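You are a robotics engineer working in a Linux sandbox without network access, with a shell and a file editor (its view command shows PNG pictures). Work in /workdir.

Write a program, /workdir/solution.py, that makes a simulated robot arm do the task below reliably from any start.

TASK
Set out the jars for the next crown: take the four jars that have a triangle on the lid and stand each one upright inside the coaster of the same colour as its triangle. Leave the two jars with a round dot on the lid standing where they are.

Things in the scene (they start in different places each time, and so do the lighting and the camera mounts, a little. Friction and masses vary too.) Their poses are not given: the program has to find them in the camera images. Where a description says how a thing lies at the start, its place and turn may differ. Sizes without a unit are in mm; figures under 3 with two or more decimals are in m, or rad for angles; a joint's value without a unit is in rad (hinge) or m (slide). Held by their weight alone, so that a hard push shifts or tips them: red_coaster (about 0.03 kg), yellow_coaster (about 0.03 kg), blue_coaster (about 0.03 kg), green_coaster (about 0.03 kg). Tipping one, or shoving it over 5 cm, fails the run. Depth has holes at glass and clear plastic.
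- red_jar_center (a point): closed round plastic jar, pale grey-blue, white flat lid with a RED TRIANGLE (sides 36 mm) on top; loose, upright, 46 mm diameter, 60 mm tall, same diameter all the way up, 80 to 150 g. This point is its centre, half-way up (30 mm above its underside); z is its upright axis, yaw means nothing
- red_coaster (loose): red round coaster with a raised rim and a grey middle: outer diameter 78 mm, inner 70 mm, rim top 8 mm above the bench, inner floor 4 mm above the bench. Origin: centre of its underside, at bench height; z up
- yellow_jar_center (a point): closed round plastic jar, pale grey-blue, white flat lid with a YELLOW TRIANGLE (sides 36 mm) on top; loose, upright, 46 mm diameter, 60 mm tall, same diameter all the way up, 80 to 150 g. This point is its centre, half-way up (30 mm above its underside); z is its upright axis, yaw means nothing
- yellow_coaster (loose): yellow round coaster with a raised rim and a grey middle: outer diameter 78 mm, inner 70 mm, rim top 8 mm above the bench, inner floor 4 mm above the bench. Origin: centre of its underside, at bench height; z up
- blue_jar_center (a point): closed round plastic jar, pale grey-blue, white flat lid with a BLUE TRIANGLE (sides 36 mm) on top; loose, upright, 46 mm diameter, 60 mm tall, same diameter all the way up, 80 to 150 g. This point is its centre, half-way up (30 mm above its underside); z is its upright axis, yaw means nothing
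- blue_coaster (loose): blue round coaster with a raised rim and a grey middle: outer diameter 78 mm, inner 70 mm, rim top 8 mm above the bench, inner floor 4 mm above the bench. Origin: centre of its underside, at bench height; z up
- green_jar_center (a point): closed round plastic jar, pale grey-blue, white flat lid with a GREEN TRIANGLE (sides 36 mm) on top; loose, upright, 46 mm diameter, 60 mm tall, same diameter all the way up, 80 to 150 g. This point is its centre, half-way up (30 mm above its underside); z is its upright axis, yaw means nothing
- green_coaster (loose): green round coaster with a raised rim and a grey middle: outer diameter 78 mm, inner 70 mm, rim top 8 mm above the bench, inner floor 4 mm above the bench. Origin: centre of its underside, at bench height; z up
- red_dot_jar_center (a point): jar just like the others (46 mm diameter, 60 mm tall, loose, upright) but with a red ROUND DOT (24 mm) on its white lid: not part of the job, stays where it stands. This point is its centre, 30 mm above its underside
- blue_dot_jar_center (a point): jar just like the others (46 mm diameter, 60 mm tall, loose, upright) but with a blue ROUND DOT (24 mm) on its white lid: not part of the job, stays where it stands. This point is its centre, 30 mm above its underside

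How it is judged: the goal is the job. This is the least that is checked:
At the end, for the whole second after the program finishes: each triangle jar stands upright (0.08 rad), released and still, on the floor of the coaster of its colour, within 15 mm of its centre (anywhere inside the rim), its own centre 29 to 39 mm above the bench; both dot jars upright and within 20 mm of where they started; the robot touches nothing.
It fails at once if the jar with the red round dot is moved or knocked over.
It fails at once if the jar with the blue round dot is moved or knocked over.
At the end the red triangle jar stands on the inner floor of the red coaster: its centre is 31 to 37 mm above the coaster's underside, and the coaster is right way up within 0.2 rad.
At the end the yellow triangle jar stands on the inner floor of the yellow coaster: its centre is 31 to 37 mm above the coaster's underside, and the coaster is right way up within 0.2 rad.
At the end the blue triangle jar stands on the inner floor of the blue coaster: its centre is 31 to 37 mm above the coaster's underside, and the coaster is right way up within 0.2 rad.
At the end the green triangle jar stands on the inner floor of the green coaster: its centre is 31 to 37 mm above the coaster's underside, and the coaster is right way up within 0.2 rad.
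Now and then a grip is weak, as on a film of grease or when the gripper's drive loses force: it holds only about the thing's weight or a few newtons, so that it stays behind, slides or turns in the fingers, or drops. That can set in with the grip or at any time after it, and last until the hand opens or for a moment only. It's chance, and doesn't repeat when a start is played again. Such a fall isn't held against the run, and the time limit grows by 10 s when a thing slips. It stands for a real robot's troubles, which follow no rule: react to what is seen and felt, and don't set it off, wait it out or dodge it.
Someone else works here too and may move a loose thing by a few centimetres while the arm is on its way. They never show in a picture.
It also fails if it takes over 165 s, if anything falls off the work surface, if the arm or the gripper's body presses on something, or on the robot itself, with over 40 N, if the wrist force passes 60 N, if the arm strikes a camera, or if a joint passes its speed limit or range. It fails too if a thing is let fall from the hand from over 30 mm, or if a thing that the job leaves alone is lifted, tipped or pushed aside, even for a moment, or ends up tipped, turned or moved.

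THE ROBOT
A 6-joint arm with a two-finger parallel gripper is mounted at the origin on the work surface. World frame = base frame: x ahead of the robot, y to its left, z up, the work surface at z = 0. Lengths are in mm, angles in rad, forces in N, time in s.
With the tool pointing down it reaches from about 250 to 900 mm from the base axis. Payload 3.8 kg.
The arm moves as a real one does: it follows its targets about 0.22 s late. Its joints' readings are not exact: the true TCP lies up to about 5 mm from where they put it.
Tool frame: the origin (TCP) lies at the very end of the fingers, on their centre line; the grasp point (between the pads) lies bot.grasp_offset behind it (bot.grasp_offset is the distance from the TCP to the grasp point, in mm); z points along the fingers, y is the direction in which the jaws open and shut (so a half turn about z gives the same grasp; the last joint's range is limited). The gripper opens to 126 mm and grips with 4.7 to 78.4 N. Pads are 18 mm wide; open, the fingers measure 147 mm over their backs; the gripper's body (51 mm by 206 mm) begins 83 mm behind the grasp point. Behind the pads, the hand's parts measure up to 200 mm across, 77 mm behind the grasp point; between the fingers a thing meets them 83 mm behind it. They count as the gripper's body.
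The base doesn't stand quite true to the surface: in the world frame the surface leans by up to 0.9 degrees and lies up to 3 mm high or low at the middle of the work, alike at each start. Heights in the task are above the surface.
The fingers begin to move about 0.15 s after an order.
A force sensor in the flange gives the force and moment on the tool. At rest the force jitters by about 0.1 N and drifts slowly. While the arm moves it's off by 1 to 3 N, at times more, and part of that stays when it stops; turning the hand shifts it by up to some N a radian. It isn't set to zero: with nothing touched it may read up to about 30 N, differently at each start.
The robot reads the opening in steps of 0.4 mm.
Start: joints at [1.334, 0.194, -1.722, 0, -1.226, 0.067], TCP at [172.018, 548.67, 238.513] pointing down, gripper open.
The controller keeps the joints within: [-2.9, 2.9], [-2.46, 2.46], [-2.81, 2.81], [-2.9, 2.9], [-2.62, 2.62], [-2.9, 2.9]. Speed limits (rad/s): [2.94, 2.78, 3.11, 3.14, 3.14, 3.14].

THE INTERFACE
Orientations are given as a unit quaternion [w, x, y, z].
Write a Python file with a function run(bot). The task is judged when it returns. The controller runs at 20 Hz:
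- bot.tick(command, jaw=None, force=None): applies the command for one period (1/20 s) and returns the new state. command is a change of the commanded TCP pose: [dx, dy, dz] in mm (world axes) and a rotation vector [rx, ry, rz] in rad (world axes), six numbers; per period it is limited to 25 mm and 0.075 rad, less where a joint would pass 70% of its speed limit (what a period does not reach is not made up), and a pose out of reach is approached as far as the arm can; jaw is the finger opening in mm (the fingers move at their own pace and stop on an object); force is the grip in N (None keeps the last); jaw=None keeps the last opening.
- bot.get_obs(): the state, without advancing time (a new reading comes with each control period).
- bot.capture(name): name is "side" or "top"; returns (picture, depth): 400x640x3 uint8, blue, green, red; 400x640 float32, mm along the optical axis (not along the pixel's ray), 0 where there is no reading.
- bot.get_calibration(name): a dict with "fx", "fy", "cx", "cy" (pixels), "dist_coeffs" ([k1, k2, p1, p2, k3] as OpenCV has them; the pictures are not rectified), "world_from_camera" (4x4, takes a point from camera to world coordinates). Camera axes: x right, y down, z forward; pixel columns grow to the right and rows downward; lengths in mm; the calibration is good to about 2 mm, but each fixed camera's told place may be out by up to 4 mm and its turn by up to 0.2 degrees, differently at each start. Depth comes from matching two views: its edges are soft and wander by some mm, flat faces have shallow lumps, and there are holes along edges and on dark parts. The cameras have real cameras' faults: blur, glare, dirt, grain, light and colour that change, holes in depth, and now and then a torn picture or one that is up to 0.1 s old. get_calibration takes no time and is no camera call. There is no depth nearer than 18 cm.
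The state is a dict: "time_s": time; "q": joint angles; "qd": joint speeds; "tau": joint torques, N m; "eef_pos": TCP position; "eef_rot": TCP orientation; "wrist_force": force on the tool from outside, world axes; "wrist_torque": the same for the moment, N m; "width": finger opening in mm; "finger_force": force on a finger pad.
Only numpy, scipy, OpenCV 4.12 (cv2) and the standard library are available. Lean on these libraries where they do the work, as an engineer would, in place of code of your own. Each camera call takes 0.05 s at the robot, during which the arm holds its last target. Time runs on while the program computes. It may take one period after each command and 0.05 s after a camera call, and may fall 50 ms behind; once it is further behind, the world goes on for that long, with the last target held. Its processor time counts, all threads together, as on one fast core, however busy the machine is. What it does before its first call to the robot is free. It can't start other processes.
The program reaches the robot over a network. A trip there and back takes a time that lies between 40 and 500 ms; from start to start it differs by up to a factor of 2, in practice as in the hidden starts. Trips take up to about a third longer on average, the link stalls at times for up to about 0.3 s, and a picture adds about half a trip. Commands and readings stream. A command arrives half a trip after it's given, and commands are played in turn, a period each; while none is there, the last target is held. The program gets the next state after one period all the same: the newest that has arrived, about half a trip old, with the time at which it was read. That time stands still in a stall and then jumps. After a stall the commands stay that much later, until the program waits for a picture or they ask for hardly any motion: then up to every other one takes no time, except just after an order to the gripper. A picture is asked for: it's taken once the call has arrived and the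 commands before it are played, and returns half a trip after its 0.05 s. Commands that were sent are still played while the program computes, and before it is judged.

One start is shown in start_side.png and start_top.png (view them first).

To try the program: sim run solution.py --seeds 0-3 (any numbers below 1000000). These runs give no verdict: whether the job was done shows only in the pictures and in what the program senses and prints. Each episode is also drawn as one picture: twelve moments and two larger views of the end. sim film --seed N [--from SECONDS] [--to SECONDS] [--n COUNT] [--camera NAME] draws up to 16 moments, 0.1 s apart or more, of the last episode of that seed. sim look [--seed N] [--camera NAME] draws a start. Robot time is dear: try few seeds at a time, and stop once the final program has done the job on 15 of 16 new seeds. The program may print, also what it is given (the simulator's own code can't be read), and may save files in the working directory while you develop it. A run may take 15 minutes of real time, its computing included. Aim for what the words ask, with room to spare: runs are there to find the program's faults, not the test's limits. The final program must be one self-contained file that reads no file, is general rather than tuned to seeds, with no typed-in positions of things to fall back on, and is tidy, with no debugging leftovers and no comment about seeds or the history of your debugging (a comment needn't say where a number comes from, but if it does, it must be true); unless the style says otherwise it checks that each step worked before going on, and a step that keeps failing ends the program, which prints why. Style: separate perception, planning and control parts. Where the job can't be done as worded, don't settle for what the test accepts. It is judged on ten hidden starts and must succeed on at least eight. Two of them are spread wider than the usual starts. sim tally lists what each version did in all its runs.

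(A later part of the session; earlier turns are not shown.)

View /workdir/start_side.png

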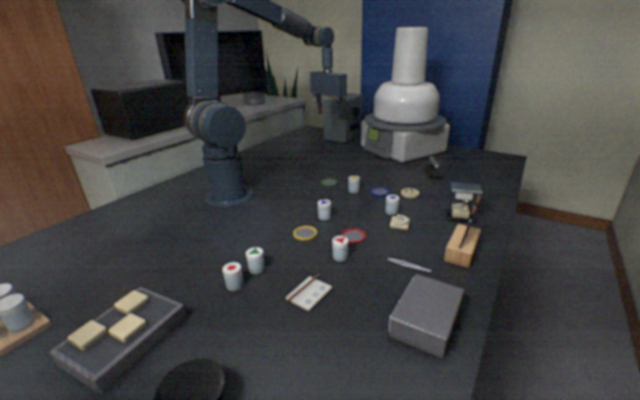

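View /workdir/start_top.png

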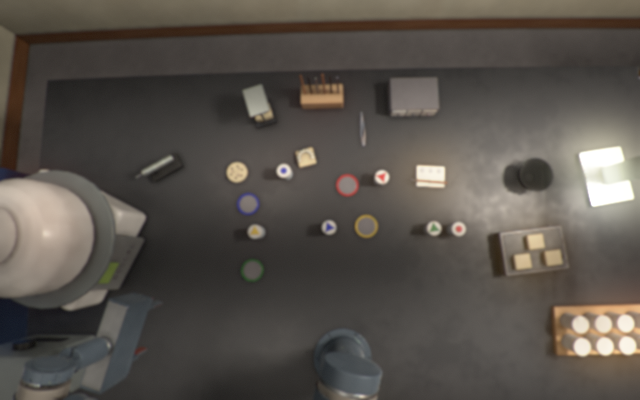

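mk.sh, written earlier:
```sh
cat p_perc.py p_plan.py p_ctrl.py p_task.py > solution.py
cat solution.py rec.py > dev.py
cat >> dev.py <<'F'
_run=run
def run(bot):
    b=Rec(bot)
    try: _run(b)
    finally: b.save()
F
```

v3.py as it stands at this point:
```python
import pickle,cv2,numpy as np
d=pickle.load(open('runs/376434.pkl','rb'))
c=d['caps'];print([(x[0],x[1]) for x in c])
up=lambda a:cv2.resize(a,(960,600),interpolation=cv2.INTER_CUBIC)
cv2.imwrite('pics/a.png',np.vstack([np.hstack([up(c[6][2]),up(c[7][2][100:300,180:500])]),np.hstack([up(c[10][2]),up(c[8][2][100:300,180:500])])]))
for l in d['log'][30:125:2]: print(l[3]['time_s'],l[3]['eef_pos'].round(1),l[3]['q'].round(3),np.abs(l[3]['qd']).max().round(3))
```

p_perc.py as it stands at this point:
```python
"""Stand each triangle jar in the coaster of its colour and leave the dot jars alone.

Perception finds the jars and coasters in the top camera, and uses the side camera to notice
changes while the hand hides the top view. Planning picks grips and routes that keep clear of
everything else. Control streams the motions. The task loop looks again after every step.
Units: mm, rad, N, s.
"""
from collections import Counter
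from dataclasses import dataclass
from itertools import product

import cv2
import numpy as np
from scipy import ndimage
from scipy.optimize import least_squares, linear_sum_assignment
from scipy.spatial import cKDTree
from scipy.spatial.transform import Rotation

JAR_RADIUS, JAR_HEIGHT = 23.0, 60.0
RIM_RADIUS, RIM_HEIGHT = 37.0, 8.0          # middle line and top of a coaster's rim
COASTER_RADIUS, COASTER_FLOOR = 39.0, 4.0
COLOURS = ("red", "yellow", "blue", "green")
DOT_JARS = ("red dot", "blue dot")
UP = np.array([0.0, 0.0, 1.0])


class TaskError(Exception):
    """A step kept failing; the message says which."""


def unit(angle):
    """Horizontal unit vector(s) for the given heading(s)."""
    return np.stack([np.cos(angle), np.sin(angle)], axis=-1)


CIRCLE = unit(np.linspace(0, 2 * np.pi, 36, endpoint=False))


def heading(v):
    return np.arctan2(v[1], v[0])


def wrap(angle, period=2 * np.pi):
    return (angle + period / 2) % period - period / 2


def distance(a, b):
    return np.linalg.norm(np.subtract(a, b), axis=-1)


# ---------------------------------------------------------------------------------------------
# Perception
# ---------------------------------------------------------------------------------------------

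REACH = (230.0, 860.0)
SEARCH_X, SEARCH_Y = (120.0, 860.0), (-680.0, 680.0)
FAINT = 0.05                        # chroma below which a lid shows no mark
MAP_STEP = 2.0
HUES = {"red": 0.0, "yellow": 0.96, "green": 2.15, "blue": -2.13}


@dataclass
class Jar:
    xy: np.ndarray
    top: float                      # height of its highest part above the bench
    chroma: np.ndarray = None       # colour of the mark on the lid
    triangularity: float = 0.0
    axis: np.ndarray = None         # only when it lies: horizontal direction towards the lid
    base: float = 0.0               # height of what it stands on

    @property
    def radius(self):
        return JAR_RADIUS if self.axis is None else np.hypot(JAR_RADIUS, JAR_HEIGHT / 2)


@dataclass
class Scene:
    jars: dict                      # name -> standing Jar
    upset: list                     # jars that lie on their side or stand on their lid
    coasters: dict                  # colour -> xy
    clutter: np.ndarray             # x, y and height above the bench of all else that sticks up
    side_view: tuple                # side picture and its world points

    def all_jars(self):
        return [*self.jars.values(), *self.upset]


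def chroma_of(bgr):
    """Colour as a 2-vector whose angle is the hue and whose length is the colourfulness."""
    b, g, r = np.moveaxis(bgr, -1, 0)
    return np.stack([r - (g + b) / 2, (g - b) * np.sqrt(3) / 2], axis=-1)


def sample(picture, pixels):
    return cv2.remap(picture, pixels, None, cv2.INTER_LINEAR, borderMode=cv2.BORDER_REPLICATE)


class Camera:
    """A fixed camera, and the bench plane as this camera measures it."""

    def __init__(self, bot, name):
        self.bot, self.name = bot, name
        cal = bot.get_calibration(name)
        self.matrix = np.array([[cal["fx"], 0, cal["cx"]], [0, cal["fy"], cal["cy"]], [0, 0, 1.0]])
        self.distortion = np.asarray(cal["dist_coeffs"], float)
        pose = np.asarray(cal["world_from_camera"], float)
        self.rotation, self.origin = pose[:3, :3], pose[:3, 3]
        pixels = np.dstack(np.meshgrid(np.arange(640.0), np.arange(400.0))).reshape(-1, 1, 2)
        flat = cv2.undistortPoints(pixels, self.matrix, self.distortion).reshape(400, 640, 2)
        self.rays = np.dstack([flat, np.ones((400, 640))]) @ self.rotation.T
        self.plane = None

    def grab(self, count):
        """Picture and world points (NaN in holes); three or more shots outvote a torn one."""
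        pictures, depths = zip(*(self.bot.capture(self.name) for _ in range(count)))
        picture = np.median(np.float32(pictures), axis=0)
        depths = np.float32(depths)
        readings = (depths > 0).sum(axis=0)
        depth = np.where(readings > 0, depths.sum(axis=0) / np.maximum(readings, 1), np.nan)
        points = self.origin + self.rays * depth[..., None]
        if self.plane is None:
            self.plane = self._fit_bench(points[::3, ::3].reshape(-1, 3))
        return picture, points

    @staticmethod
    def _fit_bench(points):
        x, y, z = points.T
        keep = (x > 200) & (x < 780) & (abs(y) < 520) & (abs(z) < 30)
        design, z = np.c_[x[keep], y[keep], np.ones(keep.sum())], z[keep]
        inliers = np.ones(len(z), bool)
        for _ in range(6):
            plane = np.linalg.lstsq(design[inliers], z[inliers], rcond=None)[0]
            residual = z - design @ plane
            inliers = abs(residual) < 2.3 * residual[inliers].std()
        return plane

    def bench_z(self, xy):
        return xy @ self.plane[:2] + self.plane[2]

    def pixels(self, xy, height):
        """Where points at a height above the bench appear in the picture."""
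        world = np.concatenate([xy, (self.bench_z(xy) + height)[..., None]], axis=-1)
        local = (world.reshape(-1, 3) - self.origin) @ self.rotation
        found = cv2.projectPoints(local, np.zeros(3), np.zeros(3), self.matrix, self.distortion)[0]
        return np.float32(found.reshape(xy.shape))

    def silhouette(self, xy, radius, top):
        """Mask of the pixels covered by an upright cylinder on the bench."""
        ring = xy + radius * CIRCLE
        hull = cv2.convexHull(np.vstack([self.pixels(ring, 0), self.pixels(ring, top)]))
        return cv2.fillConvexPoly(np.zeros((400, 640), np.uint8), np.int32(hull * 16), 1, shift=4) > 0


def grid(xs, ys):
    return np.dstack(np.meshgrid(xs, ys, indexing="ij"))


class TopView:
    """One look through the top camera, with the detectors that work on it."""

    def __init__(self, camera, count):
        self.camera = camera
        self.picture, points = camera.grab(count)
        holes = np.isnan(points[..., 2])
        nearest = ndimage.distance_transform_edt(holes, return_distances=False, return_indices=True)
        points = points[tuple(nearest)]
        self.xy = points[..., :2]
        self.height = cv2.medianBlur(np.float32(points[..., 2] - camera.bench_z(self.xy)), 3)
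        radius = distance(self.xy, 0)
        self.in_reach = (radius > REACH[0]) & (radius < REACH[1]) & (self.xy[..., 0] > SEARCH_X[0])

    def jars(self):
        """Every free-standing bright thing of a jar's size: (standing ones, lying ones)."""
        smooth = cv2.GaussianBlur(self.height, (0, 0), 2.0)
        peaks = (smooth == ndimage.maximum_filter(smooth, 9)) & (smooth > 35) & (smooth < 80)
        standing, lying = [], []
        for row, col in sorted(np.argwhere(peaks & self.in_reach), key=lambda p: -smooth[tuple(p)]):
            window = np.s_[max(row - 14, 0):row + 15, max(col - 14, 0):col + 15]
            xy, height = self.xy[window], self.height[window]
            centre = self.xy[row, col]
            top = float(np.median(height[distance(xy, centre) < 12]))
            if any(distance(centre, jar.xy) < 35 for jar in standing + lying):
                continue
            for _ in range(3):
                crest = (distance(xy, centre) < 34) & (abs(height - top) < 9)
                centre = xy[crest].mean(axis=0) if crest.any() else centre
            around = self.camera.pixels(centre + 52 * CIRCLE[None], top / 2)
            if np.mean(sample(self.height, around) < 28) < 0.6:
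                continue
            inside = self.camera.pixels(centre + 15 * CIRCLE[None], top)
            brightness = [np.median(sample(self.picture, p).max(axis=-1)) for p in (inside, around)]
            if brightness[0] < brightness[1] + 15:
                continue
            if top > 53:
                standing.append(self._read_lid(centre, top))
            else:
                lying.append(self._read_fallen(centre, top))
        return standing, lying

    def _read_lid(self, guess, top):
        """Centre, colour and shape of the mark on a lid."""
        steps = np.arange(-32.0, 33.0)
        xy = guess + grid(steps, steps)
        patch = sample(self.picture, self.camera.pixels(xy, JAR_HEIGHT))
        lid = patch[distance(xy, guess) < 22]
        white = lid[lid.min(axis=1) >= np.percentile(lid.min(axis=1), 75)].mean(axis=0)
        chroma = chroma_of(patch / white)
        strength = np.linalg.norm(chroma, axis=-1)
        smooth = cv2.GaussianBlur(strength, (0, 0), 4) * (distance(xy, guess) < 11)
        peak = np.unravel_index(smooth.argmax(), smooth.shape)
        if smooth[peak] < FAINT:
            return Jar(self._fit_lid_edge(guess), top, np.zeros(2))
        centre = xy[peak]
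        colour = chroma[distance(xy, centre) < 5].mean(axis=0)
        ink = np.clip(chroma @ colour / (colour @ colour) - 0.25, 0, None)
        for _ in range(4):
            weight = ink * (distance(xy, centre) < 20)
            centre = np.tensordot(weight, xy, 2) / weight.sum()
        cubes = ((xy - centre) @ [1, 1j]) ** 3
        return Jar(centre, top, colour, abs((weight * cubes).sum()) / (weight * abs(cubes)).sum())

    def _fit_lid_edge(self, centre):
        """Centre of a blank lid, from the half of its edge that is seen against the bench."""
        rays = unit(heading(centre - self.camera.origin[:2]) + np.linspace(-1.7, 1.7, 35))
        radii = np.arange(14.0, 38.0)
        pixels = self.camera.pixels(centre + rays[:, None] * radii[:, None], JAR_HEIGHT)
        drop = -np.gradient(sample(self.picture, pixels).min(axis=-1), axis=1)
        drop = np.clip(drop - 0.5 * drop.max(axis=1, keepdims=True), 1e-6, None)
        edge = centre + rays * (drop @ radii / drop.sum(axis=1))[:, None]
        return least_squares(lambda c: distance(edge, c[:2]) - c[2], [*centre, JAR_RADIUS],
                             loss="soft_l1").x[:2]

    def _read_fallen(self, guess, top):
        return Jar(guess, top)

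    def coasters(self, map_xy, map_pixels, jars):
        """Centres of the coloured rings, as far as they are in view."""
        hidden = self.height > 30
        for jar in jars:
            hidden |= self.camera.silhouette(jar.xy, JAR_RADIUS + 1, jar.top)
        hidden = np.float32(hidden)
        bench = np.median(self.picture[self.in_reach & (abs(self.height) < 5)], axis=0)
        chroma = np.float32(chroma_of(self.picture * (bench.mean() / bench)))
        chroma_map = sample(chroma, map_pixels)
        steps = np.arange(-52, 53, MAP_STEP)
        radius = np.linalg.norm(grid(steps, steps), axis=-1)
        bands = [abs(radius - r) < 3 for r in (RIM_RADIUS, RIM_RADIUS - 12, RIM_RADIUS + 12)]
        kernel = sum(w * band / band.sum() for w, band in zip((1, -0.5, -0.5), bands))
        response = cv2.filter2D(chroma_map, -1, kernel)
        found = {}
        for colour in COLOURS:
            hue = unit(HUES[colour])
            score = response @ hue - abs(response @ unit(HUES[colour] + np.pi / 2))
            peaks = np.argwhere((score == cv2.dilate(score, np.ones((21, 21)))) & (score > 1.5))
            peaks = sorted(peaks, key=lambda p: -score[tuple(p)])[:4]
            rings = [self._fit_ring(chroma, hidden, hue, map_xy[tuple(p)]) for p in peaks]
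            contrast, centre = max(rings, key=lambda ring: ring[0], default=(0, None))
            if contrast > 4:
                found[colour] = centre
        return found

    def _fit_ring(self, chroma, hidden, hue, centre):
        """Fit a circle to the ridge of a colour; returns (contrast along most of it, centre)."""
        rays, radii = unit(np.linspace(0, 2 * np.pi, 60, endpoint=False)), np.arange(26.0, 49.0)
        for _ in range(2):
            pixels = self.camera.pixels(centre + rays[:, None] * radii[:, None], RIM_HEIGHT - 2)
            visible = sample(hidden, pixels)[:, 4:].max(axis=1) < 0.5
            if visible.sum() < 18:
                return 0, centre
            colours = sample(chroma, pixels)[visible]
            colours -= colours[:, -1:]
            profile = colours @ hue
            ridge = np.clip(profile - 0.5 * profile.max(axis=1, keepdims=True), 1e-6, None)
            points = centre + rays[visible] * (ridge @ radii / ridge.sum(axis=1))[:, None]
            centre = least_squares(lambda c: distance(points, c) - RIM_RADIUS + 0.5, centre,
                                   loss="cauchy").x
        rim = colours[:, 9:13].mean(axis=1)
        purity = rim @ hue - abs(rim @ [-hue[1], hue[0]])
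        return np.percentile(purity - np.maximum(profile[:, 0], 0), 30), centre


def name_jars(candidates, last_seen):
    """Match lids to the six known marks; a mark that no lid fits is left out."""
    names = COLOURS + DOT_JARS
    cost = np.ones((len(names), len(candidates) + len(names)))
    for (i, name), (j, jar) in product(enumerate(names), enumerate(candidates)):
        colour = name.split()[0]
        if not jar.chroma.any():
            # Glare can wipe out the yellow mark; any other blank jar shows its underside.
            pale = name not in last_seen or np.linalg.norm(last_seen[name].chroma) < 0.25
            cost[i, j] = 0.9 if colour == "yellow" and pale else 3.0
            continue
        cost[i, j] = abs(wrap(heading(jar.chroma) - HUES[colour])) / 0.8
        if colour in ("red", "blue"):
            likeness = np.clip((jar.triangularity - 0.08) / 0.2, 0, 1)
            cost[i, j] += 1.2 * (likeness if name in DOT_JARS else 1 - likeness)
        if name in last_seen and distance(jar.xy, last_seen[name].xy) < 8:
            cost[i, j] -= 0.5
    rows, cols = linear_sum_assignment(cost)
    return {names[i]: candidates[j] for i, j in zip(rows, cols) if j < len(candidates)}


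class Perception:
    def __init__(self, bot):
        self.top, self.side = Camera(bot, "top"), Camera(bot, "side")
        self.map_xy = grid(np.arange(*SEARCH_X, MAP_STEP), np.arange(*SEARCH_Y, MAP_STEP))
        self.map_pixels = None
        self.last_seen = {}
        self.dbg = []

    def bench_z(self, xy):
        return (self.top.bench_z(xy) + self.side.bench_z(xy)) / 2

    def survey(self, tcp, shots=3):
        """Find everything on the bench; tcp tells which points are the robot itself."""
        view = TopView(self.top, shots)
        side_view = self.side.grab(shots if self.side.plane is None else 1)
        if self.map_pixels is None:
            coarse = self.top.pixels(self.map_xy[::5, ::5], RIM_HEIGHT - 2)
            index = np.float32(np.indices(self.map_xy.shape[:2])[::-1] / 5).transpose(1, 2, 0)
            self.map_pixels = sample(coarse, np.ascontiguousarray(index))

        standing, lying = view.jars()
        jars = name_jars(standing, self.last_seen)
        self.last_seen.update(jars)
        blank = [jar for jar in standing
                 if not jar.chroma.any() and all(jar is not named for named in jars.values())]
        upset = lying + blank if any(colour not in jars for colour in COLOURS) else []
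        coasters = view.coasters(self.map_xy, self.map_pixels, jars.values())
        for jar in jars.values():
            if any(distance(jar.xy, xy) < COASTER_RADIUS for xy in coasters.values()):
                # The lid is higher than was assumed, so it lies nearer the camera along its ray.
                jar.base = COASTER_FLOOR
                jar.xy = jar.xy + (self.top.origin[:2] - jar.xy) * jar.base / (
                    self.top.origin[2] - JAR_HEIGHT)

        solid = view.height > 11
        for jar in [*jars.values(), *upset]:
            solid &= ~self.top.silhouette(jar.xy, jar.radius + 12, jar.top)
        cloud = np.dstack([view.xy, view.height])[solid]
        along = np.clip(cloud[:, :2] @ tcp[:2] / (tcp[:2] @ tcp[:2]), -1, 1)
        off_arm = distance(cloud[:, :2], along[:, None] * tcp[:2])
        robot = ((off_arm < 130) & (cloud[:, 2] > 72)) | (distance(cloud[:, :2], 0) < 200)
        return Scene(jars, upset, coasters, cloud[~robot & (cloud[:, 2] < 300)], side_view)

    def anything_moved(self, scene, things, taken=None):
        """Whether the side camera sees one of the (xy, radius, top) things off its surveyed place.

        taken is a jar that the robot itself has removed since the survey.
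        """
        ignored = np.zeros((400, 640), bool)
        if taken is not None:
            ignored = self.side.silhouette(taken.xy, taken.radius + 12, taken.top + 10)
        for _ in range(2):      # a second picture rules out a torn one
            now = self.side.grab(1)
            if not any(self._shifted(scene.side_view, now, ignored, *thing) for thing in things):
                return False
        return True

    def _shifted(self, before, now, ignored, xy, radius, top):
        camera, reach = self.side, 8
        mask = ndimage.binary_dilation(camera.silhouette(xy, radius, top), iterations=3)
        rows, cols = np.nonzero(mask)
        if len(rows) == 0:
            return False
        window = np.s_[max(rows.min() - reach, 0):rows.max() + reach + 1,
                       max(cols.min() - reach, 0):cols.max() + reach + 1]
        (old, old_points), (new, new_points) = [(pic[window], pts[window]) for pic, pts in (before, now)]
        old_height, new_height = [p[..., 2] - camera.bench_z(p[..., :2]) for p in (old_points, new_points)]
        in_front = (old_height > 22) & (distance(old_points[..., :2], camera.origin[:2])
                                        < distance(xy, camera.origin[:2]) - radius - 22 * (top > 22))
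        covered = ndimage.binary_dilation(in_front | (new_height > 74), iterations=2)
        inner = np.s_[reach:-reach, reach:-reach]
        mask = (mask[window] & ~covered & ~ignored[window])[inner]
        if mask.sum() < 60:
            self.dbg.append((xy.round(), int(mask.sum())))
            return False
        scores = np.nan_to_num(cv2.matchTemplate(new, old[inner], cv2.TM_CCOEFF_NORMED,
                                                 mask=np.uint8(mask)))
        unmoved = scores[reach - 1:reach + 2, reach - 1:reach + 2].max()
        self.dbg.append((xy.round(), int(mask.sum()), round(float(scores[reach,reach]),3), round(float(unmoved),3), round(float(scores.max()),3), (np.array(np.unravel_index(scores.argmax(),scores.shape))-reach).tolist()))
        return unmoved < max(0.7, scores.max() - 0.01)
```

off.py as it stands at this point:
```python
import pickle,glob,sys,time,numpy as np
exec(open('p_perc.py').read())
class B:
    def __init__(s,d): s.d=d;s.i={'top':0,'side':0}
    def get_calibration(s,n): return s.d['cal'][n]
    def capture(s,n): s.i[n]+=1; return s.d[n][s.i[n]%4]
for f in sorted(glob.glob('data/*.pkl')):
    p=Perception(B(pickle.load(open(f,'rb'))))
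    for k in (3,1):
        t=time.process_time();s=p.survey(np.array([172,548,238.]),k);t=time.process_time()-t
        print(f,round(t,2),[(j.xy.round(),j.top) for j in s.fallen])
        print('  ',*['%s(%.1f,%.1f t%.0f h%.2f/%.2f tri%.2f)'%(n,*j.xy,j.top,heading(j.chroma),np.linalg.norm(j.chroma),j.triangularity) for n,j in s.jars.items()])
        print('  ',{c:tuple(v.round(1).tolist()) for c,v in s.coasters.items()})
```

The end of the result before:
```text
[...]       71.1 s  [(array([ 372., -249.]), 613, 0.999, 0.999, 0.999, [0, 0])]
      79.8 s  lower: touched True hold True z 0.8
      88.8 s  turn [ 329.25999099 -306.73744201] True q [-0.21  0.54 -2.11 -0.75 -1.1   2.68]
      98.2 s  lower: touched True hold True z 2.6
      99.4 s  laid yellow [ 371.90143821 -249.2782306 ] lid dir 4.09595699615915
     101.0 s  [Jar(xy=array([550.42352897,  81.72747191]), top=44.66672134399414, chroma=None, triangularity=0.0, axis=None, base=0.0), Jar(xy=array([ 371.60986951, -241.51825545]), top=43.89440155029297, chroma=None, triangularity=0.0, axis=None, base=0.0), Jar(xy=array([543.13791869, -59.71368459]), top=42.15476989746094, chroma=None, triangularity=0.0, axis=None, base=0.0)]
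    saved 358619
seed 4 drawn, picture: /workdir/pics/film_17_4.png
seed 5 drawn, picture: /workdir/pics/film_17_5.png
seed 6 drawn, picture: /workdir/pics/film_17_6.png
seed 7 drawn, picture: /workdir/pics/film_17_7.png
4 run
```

```bash
cd /workdir; cat > load.py <<'E'
import pickle,glob,numpy as np
exec(open('solution.py').read())
def load(k):
    d=pickle.load(open(f'runs/{k}.pkl','rb'));d['caps']=sum([pickle.load(open(f'runs/{k}_{i}.cap','rb')) for i in range((d['n']+9)//10)],[]);return d
class B:
    def __init__(s,d): s.d=d;s.i=0
    def get_calibration(s,n): return s.d['cal'][n]
    def capture(s,n):
        while s.d['caps'][s.i][0]!=n: s.i+=1
        s.i+=1;c=s.d['caps'][s.i-1];s.t=c[1];return c[2],c[3].astype(np.float32)
def surveys(d):
    b=B(d);p=Perception(b)
    while True:
        try:
            j=b.i
            while d['caps'][j][0]!='top': j+=1
        except IndexError: return
        t=d['caps'][j][1];tcp=min(d['log'],key=lambda l:abs(l[3]['time_s']-t))[3]['eef_pos']
        yield p,p.survey(tcp),j,t
E
mkdir -p lying; cp runs/* lying/; cat > v4.py <<'E'
exec(open('load.py').read())
rows=[]
for k in (361683,370126,398162,358619):
    d=load(k);*_,(p,s,j,t)=surveys(d);row=[];row2=[]
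    im=np.median([c[2] for c in d['caps'][j:j+3]],0).astype(np.float32)
    for c,xy,a in d['notes']:
        g=np.arange(-60,60,.5);G=grid(-g,-g)+xy
        o=sample(im,p.top.pixels(G,30)).astype(np.uint8);e=120-100*unit(a);cv2.circle(o,(int(e[1]),int(e[0])),4,(0,0,255),-1);row.append(o)
        u=p.side.pixels(xy[None],23)[0];row2.append(cv2.resize(cv2.getRectSubPix(s.side_view[0],(40,40),tuple(map(float,u))),(240,240),interpolation=cv2.INTER_CUBIC).clip(0,255).astype(np.uint8))
    rows.append(np.hstack(row+row2))
cv2.imwrite('pics/a.png',np.vstack(rows))
E
python3 v4.py
```

View /workdir/pics/a.png

View /workdir/pics/film_17_5.png

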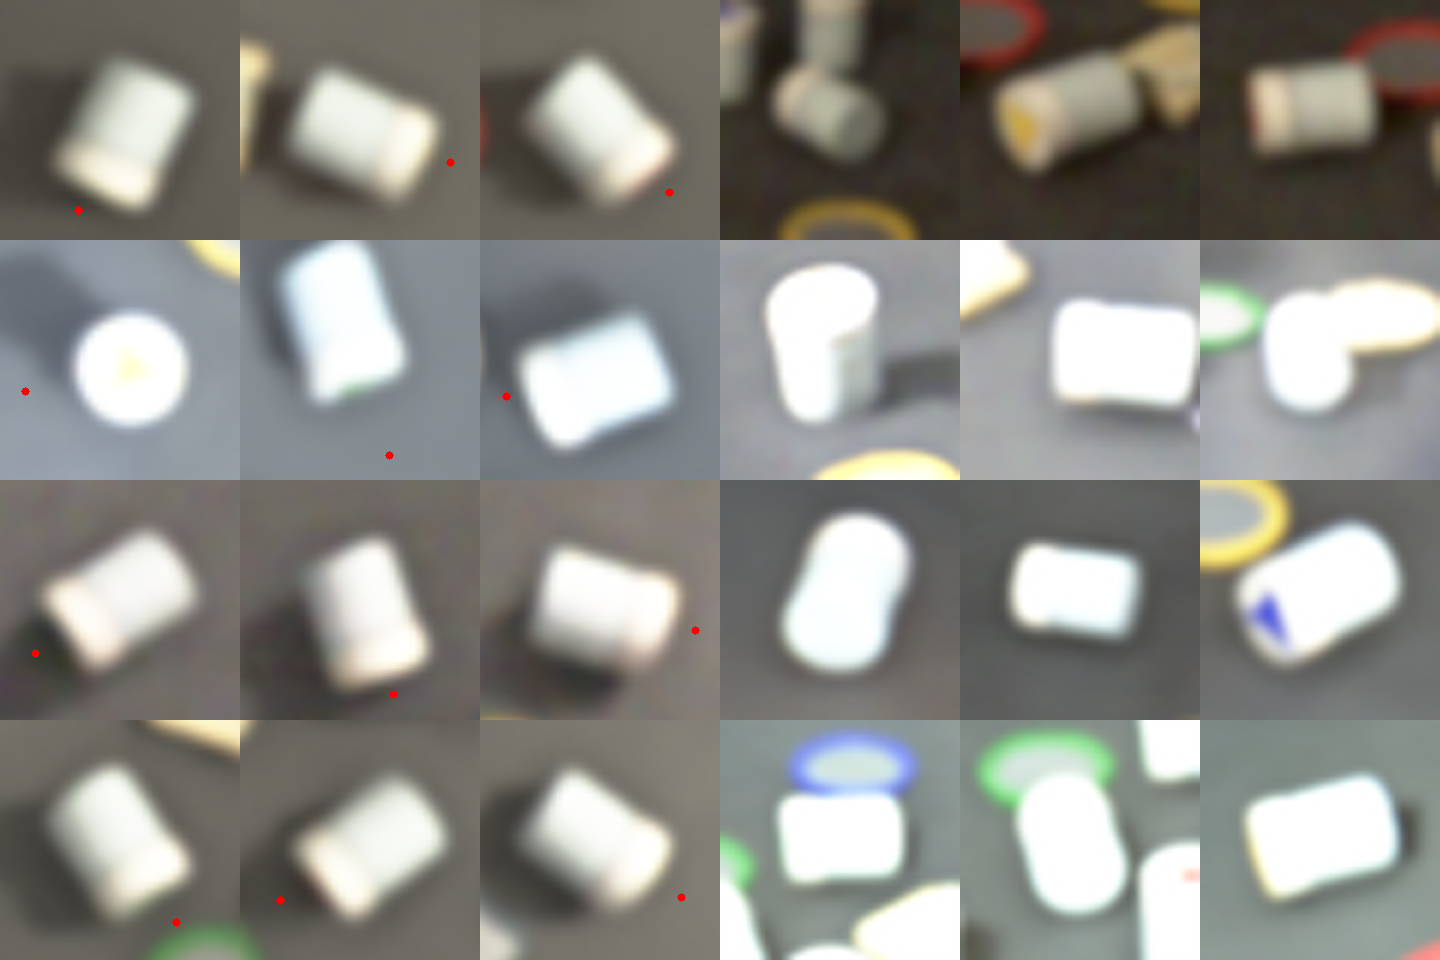

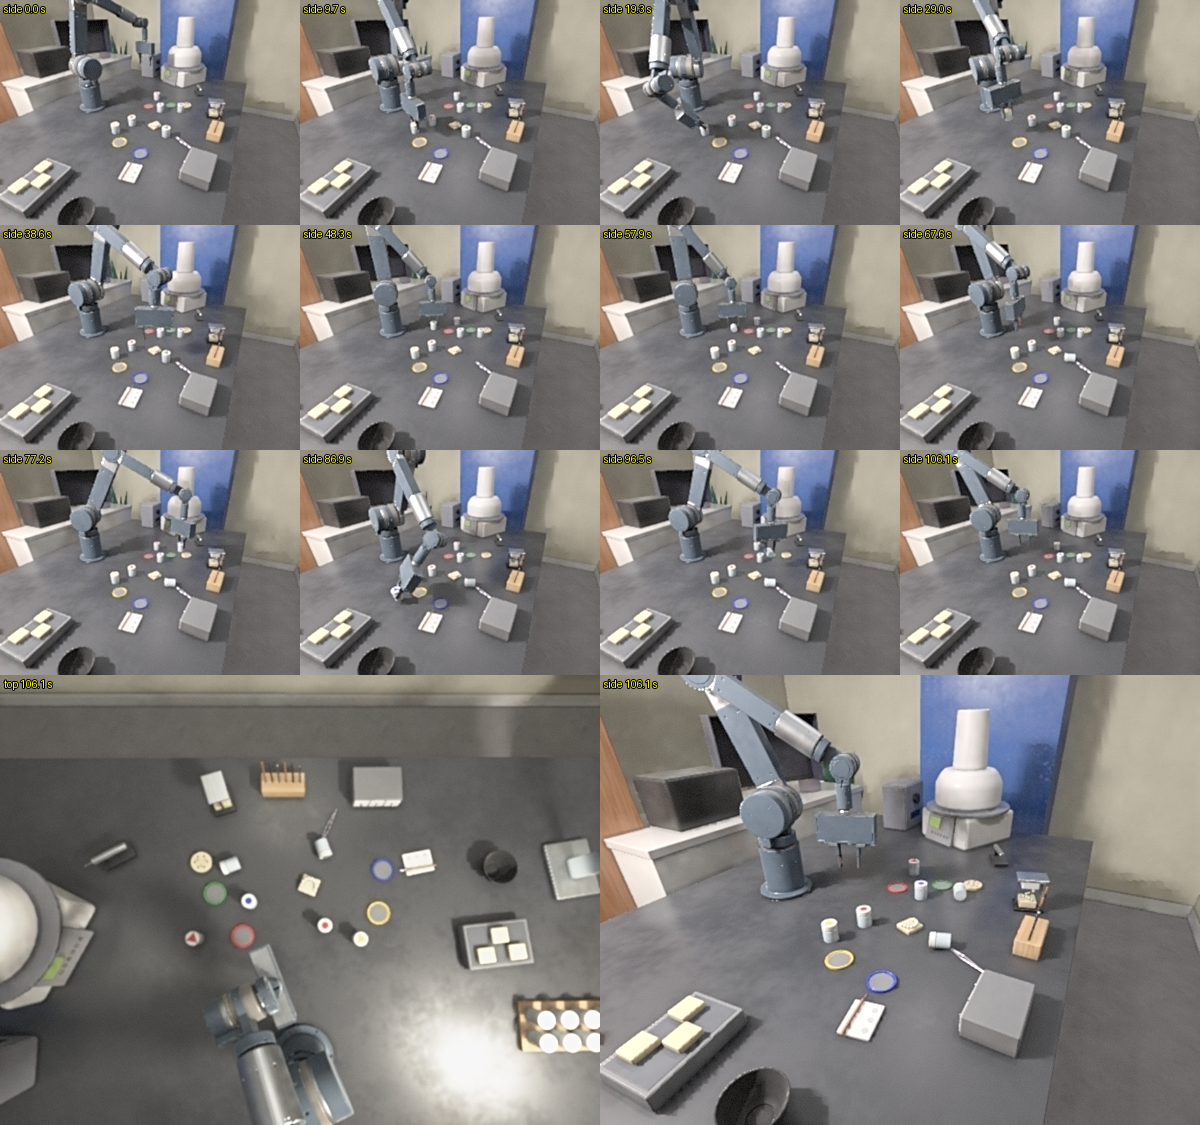

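```bash
cd /workdir; python3 - <<'E'
s=open('p_perc.py').read()
s=s.replace('''    def _read_fallen(self, guess, top):
        return Jar(guess, top)
''','''    def _read_fallen(self, guess, top):
        """Fit a bright rectangle to a lying jar; its lid is the warmer, whiter end."""
        steps = np.arange(-70.0, 71.0, 2.0)
        pixels = self.camera.pixels(guess + grid(steps, steps), top - JAR_RADIUS + 6)
        patch = sample(self.picture, pixels)
        brightness = patch.min(axis=-1) * np.clip(sample(self.height, pixels) / 20, 0.5, 1)
        along, across = np.moveaxis(grid(np.arange(-44.0, 45, 2), np.arange(-44.0, 45, 2)), -1, 0)
        fits = []
        for angle in np.arange(0, np.pi, np.pi / 36):
            u, v = along * np.cos(angle) + across * np.sin(angle), across * np.cos(angle) - along * np.sin(angle)
            inset = np.minimum(JAR_HEIGHT / 2 - abs(u), JAR_RADIUS - abs(v))
            kernel = np.float32(inset * np.exp(-(inset / 5) ** 2))
            score = cv2.filter2D(brightness, -1, kernel - kernel.mean() * 0)[27:-27, 27:-27]
            fits.append((score.max(), angle, np.unravel_index(score.argmax(), score.shape)))
        _, angle, index = max(fits)
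        centre, axis = guess + steps[27:-27][list(index)], unit(angle)
        ends = centre + np.array([-1, 1])[:, None, None] * 22 * axis + np.arange(-18, 19, 3)[:, None] * unit(angle + np.pi / 2)
        blue, _, red = sample(self.picture, self.camera.pixels(ends, top - 6)).mean(axis=1).T
        warmth = red / blue
        return Jar(centre, top, axis=axis if warmth[1] > warmth[0] else -axis, triangularity=warmth[1]-warmth[0])
''')
open('p_perc.py','w').write(s)
E
sh mk.sh; cat > v5.py <<'E'
exec(open('load.py').read().replace('runs/','lying/'))
for k in (361683,370126,398162,358619):
    d=load(k)
    for p,s,j,t in surveys(d):
        for jar in s.upset:
            c,xy,a=min(d['notes'],key=lambda n:distance(n[1],jar.xy))
            print(k,c,(jar.xy-xy).round(),round(jar.top),round(np.degrees(wrap(heading(jar.axis)-a))),round(jar.triangularity,3))
import pickle
class B2:
    def __init__(s,d): s.d=d;s.i={'top':0,'side':0}
    def get_calibration(s,n): return s.d['cal'][n]
    def capture(s,n): s.i[n]+=1; return s.d[n][s.i[n]%4]
for f in sorted(glob.glob('data/*.pkl')):
    p=Perception(B2(pickle.load(open(f,'rb'))));s=p.survey(np.array([172,548,238.]))
    v=TopView(p.side,3);bench=np.median(v.picture[v.in_reach&(abs(v.height)<5)],axis=0)
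    ch=np.float32(chroma_of(v.picture*(bench.mean()/bench)));out=[]
    for c,xy in s.coasters.items():
        q=xy
        for _ in range(2): con,q=v._fit_ring(ch,np.float32(v.height>22),unit(HUES[c]),q)
        out.append((round(float(con)),(xy-q).round(1).tolist()))
    v=TopView(p.top,3)
    print(f,out,'edge',[round(float(distance(v._fit_lid_edge(j.xy+[3,-3]),j.xy)),1) for j in s.jars.values()])
E
python3 v5.py
```

```text
361683 green [-7. -2.] 46 0 0.062
361683 green [-6. -1.] 45 0 0.06
361683 yellow [-6. -2.] 40 0 -0.049
361683 green [-7. -2.] 47 0 0.062
361683 red [-6.  2.] 42 1 -0.05
361683 yellow [-5. -2.] 42 0 -0.055
370126 green [18. 10.] 44 3 -0.032
370126 green [19.  9.] 45 3 -0.029
370126 blue [-9.  4.] 42 4 0.028
398162 green [ 1. -3.] 46 3 0.04
398162 yellow [-7. -2.] 45 5 -0.039
398162 green [-0. -2.] 45 3 0.038
398162 yellow [-8. -2.] 48 5 -0.049
398162 blue [-5. -2.] 46 3 -0.033
398162 green [-1. -3.] 44 3 0.041
358619 green [1. 3.] 44 1 -0.03
358619 green [-0.  5.] 44 1 -0.033
358619 red [-0. -7.] 43 3 0.041
358619 green [-0.  2.] 45 1 -0.033
358619 yellow [-2.  2.] 44 0 -0.029
358619 red [ 0. -6.] 43 3 0.039
data/0_383971.pkl [(51, [-3.0, -0.7]), (10, [-1.7, 2.9]), (36, [-3.3, -1.9]), (13, [-1.4, 1.2])] edge [0.5, 0.5, 0.4, 0.6, 0.5, 0.1]
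data/1_376434.pkl [(63, [5.0, 0.0]), (60, [2.5, 3.4]), (27, [5.6, -0.9]), (27, [5.0, -0.0])] edge [0.8, 1.1, 0.4, 0.7, 0.2, 0.6]
data/2_370727.pkl [(69, [2.1, 0.7]), (44, [2.8, -1.9]), (21, [1.5, -1.3]), (3, [4.2, -5.1])] edge [0.8, 1.0, 0.4, 0.8, 0.5, 0.5]
data/3_361095.pkl [(25, [-7.3, 11.7]), (41, [-5.4, 8.6]), (35, [-6.5, 11.0]), (-6, [-4.1, 8.1])] edge [0.4, 0.6, 0.6, 0.3, 1.0, 0.7]
data/4_361683.pkl [(19, [4.5, -4.7]), (18, [3.9, -6.1]), (31, [2.1, -2.6]), (25, [1.2, -3.0])] edge [0.9, 0.4, 0.1, 0.5, 0.2, 0.4]
data/5_370126.pkl [(-15, [0.3, 1.2]), (-66, [2.5, -4.4]), (44, [-0.9, -1.0]), (10, [0.3, 3.7])] edge [0.8, 1.6, 0.9, 0.5, 0.9, 0.7]
data/6_398162.pkl [(40, [-4.0, -2.5]), (37, [-4.5, -2.0]), (14, [-2.5, -7.7]), (8, [-2.0, -8.5])] edge [1.1, 1.2, 0.6, 1.1, 1.0, 0.7]
data/7_358619.pkl [(55, [-0.4, 1.2]), (12, [-0.2, -0.9]), (26, [-0.2, -0.1]), (23, [-1.6, 1.9])] edge [0.9, 0.8, 0.6, 1.4, 0.6, 0.2]
```

```bash
cd /workdir; sim film --seed 5 --from 15 --to 26 --n 12 --camera side; cat > v6.py <<'E'
exec(open('load.py').read().replace('runs/','lying/'))
d=load(370126)
for c,j,f,o in d['log'][::4]:
    if 13<o['time_s']<27: print(round(o['time_s'],2),o['eef_pos'].round(),round(o['width'],1),round(o['finger_force'],1),o['wrist_force'].round(1),o['q'].round(2))
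E
python3 v6.py; ls -t pics | head -2
```

```text
picture: /workdir/pics/part_0_5.png
13.09 [ 341. -245.   43.] 45.9 12.0 [  5.2 -19.8  -5.5] [-0.53  0.14 -2.24  0.   -0.76 -1.48]
13.3 [ 340. -245.   32.] 45.9 12.0 [  5.2 -20.2  -5.3] [-0.53  0.16 -2.25  0.   -0.73 -1.48]
13.48 [ 341. -245.   27.] 45.9 12.0 [  5.2 -20.1  -5.5] [-0.53  0.17 -2.25  0.   -0.72 -1.48]
13.64 [ 341. -245.   24.] 45.9 12.0 [  1.4 -19.8  20. ] [-0.53  0.18 -2.25  0.   -0.71 -1.48]
13.88 [ 341. -245.   24.] 45.9 12.0 [  1.3 -16.2  23.9] [-0.53  0.18 -2.25  0.   -0.71 -1.48]
14.08 [ 341. -246.   23.] 51.9 0.0 [  6.4 -21.3  -3.2] [-0.53  0.18 -2.25  0.   -0.71 -1.48]
14.28 [ 341. -245.   22.] 69.7 0.0 [  5.2 -20.5  -3.9] [-0.53  0.18 -2.25  0.   -0.71 -1.48]
14.49 [ 341. -245.   22.] 70.1 0.0 [  5.2 -20.2  -3.6] [-0.53  0.18 -2.25  0.   -0.71 -1.48]
14.69 [ 339. -248.   23.] 70.1 0.0 [  5.3 -20.7  -3.9] [-0.52  0.18 -2.26 -0.04 -0.71 -1.42]
14.88 [ 338. -249.   23.] 70.1 0.0 [  5.6 -19.8  -4.1] [-0.44  0.19 -2.27 -0.2  -0.72 -1.21]
15.09 [ 334. -247.   23.] 70.1 0.0 [  6.6 -17.9  -5. ] [-0.3   0.24 -2.27 -0.42 -0.8  -0.92]
15.26 [ 330. -246.   23.] 70.1 0.0 [  6.3 -17.9  -5.9] [-0.21  0.31 -2.25 -0.56 -0.89 -0.72]
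15.47 [ 332. -248.   25.] 70.1 0.0 [  6.7 -17.1  -6.9] [-0.11  0.42 -2.21 -0.67 -1.02 -0.54]
15.69 [ 333. -249.   26.] 70.1 0.0 [  7.5 -17.2  -7.6] [-0.07  0.47 -2.19 -0.71 -1.08 -0.47]
15.88 [ 337. -249.   26.] 70.1 0.0 [  7.2 -16.8  -7.4] [-0.06  0.49 -2.18 -0.73 -1.09 -0.45]
16.08 [ 337. -249.   23.] 70.1 0.0 [  7.5 -17.1  -7.4] [-0.05  0.5  -2.18 -0.73 -1.09 -0.44]
16.3 [ 338. -249.   23.] 70.1 0.0 [  7.5 -17.3  -7.4] [-0.05  0.5  -2.18 -0.73 -1.09 -0.44]
16.5 [ 338. -249.   23.] 64.9 0.0 [  7.6 -17.4  -7.6] [-0.05  0.5  -2.18 -0.73 -1.09 -0.44]
16.68 [ 338. -249.   23.] 45.5 12.0 [  6.9 -17.2  -7.5] [-0.05  0.5  -2.18 -0.73 -1.09 -0.44]
16.88 [ 338. -249.   23.] 45.9 6.2 [  7.9 -17.5  -7.7] [-0.05  0.5  -2.18 -0.73 -1.09 -0.44]
17.09 [ 338. -249.   23.] 45.9 4.3 [  7.7 -17.1  -7.1] [-0.05  0.5  -2.18 -0.73 -1.09 -0.44]
17.29 [ 338. -249.   23.] 45.9 4.3 [  8.1 -17.3  -8.1] [-0.05  0.5  -2.18 -0.73 -1.09 -0.44]
17.48 [ 338. -250.   30.] 45.9 4.3 [  7.  -16.8  -9.1] [-0.05  0.49 -2.18 -0.73 -1.11 -0.45]
17.68 [ 342. -248.   43.] 45.9 4.3 [  7.3 -17.1  -8.9] [-0.05  0.45 -2.18 -0.72 -1.12 -0.48]
17.88 [ 341. -246.   45.] 45.9 4.3 [  8.1 -17.9  -7.2] [-0.08  0.39 -2.2  -0.68 -1.06 -0.55]
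18.1 [ 340. -245.   45.] 45.9 4.3 [  7.6 -17.9  -5.9] [-0.18  0.28 -2.24 -0.56 -0.95 -0.72]
18.28 [ 339. -243.   45.] 45.9 4.3 [  6.4 -18.9  -5.2] [-0.28  0.2  -2.25 -0.41 -0.85 -0.95]
18.48 [ 338. -241.   45.] 45.5 12.1 [ 10.7 -23.5  13.7] [-0.42  0.15 -2.25 -0.18 -0.79 -1.25]
18.69 [ 338. -240.   44.] 45.5 12.0 [  5.1 -20.5  -3.5] [-0.58  0.14 -2.23  0.1  -0.79 -1.61]
18.9 [ 339. -239.   46.] 45.5 12.0 [  3.2 -21.4  -1.6] [-0.75  0.17 -2.19  0.36 -0.86 -1.95]
19.1 [ 341. -238.   46.] 45.5 12.0 [  2.5 -22.3  -1.4] [-0.9   0.25 -2.14  0.55 -0.97 -2.22]
19.24 [ 342. -238.   46.] 45.5 12.0 [  2.4 -22.    0.4] [-0.99  0.33 -2.1   0.64 -1.06 -2.36]
19.49 [ 343. -240.   46.] 45.5 12.0 [  1.  -22.9   1.6] [-1.08  0.42 -2.05  0.73 -1.17 -2.5 ]
19.68 [ 344. -240.   46.] 45.5 12.0 [  1.5 -24.   -2.4] [-1.09  0.44 -2.05  0.74 -1.19 -2.52]
19.89 [ 344. -240.   46.] 45.5 12.0 [  2.3 -22.8   3.3] [-1.09  0.45 -2.04  0.75 -1.19 -2.52]
20.06 [ 344. -240.   46.] 45.5 12.0 [  2.5 -22.8   3.3] [-1.09  0.45 -2.04  0.75 -1.2  -2.52]
20.26 [ 344. -240.   46.] 45.5 12.0 [  1.9 -23.    3.5] [-1.09  0.45 -2.04  0.75 -1.2  -2.52]
20.5 [ 344. -240.   46.] 45.5 12.0 [  2.3 -23.    3.4] [-1.09  0.45 -2.04  0.75 -1.2  -2.52]
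20.69 [ 344. -240.   46.] 45.5 12.0 [  2.5 -23.3   3.1] [-1.09  0.45 -2.04  0.75 -1.2  -2.52]
20.88 [ 344. -240.   46.] 45.5 12.0 [  2.5 -22.9   3.3] [-1.09  0.45 -2.04  0.75 -1.2  -2.52]
21.09 [ 344. -240.   46.] 45.5 12.0 [  2.3 -23.    3.3] [-1.09  0.45 -2.04  0.75 -1.2  -2.52]
21.29 [ 344. -240.   46.] 45.5 12.0 [  2.7 -23.1   3.5] [-1.09  0.45 -2.04  0.75 -1.2  -2.52]
21.48 [ 344. -240.   46.] 45.5 12.0 [  2.4 -22.8   3.5] [-1.09  0.45 -2.04  0.75 -1.2  -2.52]
21.69 [ 344. -240.   45.] 45.5 12.0 [  3.  -21.6   8.3] [-1.1   0.45 -2.04  0.75 -1.2  -2.52]
21.89 [ 344. -241.   45.] 45.5 12.0 [  3.1 -20.3  12.1] [-1.1   0.45 -2.04  0.75 -1.2  -2.52]
22.09 [ 344. -241.   44.] 45.5 12.0 [ -1.1 -25.2  18.4] [-1.1   0.46 -2.04  0.75 -1.2  -2.53]
22.27 [ 344. -241.   43.] 45.5 12.0 [ -2.5 -29.6  20.5] [-1.1   0.46 -2.04  0.75 -1.2  -2.53]
22.48 [ 344. -241.   42.] 45.5 12.0 [ -3.1 -29.8  21.5] [-1.1   0.46 -2.04  0.75 -1.2  -2.53]
22.7 [ 344. -241.   42.] 45.5 12.0 [ -3.1 -29.8  22.2] [-1.1   0.46 -2.04  0.75 -1.2  -2.53]
22.87 [ 344. -241.   42.] 45.5 12.0 [ -3.1 -29.7  22.4] [-1.1   0.46 -2.04  0.75 -1.2  -2.53]
23.09 [ 344. -241.   42.] 45.5 12.0 [ -3.2 -29.5  22.4] [-1.1   0.46 -2.04  0.75 -1.2  -2.53]
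23.3 [ 344. -241.   42.] 45.5 12.0 [ -2.9 -29.6  22.3] [-1.1   0.46 -2.04  0.75 -1.2  -2.53]
23.5 [ 344. -241.   42.] 45.5 12.0 [ -2.6 -29.8  22.3] [-1.1   0.46 -2.04  0.75 -1.2  -2.53]
23.69 [ 344. -242.   41.] 49.5 0.0 [  0.7 -24.3  -5.1] [-1.1   0.46 -2.04  0.75 -1.19 -2.53]
23.9 [ 344. -243.   39.] 69.7 0.0 [  2.1 -24.8  -3.8] [-1.1   0.47 -2.04  0.75 -1.19 -2.53]
24.08 [ 344. -243.   38.] 70.1 0.0 [  1.6 -25.   -4. ] [-1.1   0.47 -2.04  0.75 -1.18 -2.53]
24.29 [ 344. -245.   36.] 70.1 0.0 [  2.  -24.5  -3.9] [-1.1   0.47 -2.04  0.75 -1.17 -2.52]
24.49 [ 340. -246.   31.] 70.1 0.0 [  1.8 -24.7  -3.8] [-1.05  0.42 -2.07  0.7  -1.1  -2.45]
24.64 [ 339. -245.   28.] 70.1 0.0 [  3.3 -23.6  -3.9] [-0.98  0.35 -2.11  0.63 -1.   -2.34]
24.88 [ 336. -246.   22.] 70.1 0.0 [  4.5 -22.4  -2.9] [-0.82  0.25 -2.17  0.44 -0.85 -2.06]
25.09 [ 335. -246.   17.] 70.1 0.0 [  5.6 -21.2  -3.4] [-0.66  0.21 -2.22  0.2  -0.74 -1.73]
25.3 [ 337. -245.   15.] 70.1 0.0 [  5.1 -20.2  -3.8] [-0.56  0.2  -2.25  0.05 -0.7  -1.54]
25.48 [ 340. -247.   14.] 70.1 0.0 [  5.2 -20.   -3.7] [-0.54  0.2  -2.25  0.01 -0.69 -1.49]
25.68 [ 340. -248.   13.] 70.1 0.0 [  5.2 -20.   -3.6] [-0.54  0.2  -2.26  0.   -0.68 -1.48]
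25.9 [ 340. -247.   12.] 70.1 0.0 [  4.8 -20.3  -3.8] [-0.54  0.2  -2.26 -0.   -0.68 -1.48]
26.04 [ 340. -247.   11.] 70.1 0.0 [  5.  -20.1  -3.6] [-0.54  0.2  -2.26 -0.   -0.68 -1.48]
26.29 [ 340. -247.   11.] 45.9 12.0 [  4.3 -19.9  -3. ] [-0.54  0.2  -2.26 -0.   -0.68 -1.48]
26.49 [ 340. -247.   11.] 45.9 12.0 [  5.  -20.3  -2.9] [-0.53  0.2  -2.26 -0.   -0.68 -1.48]
26.66 [ 340. -247.   11.] 45.9 12.0 [  4.6 -20.4  -2.1] [-0.53  0.2  -2.26 -0.   -0.68 -1.48]
26.84 [ 340. -247.   11.] 45.9 12.0 [  4.9 -20.3  -1.9] [-0.53  0.2  -2.26 -0.   -0.68 -1.48]
part_0_5.png
a.png
```

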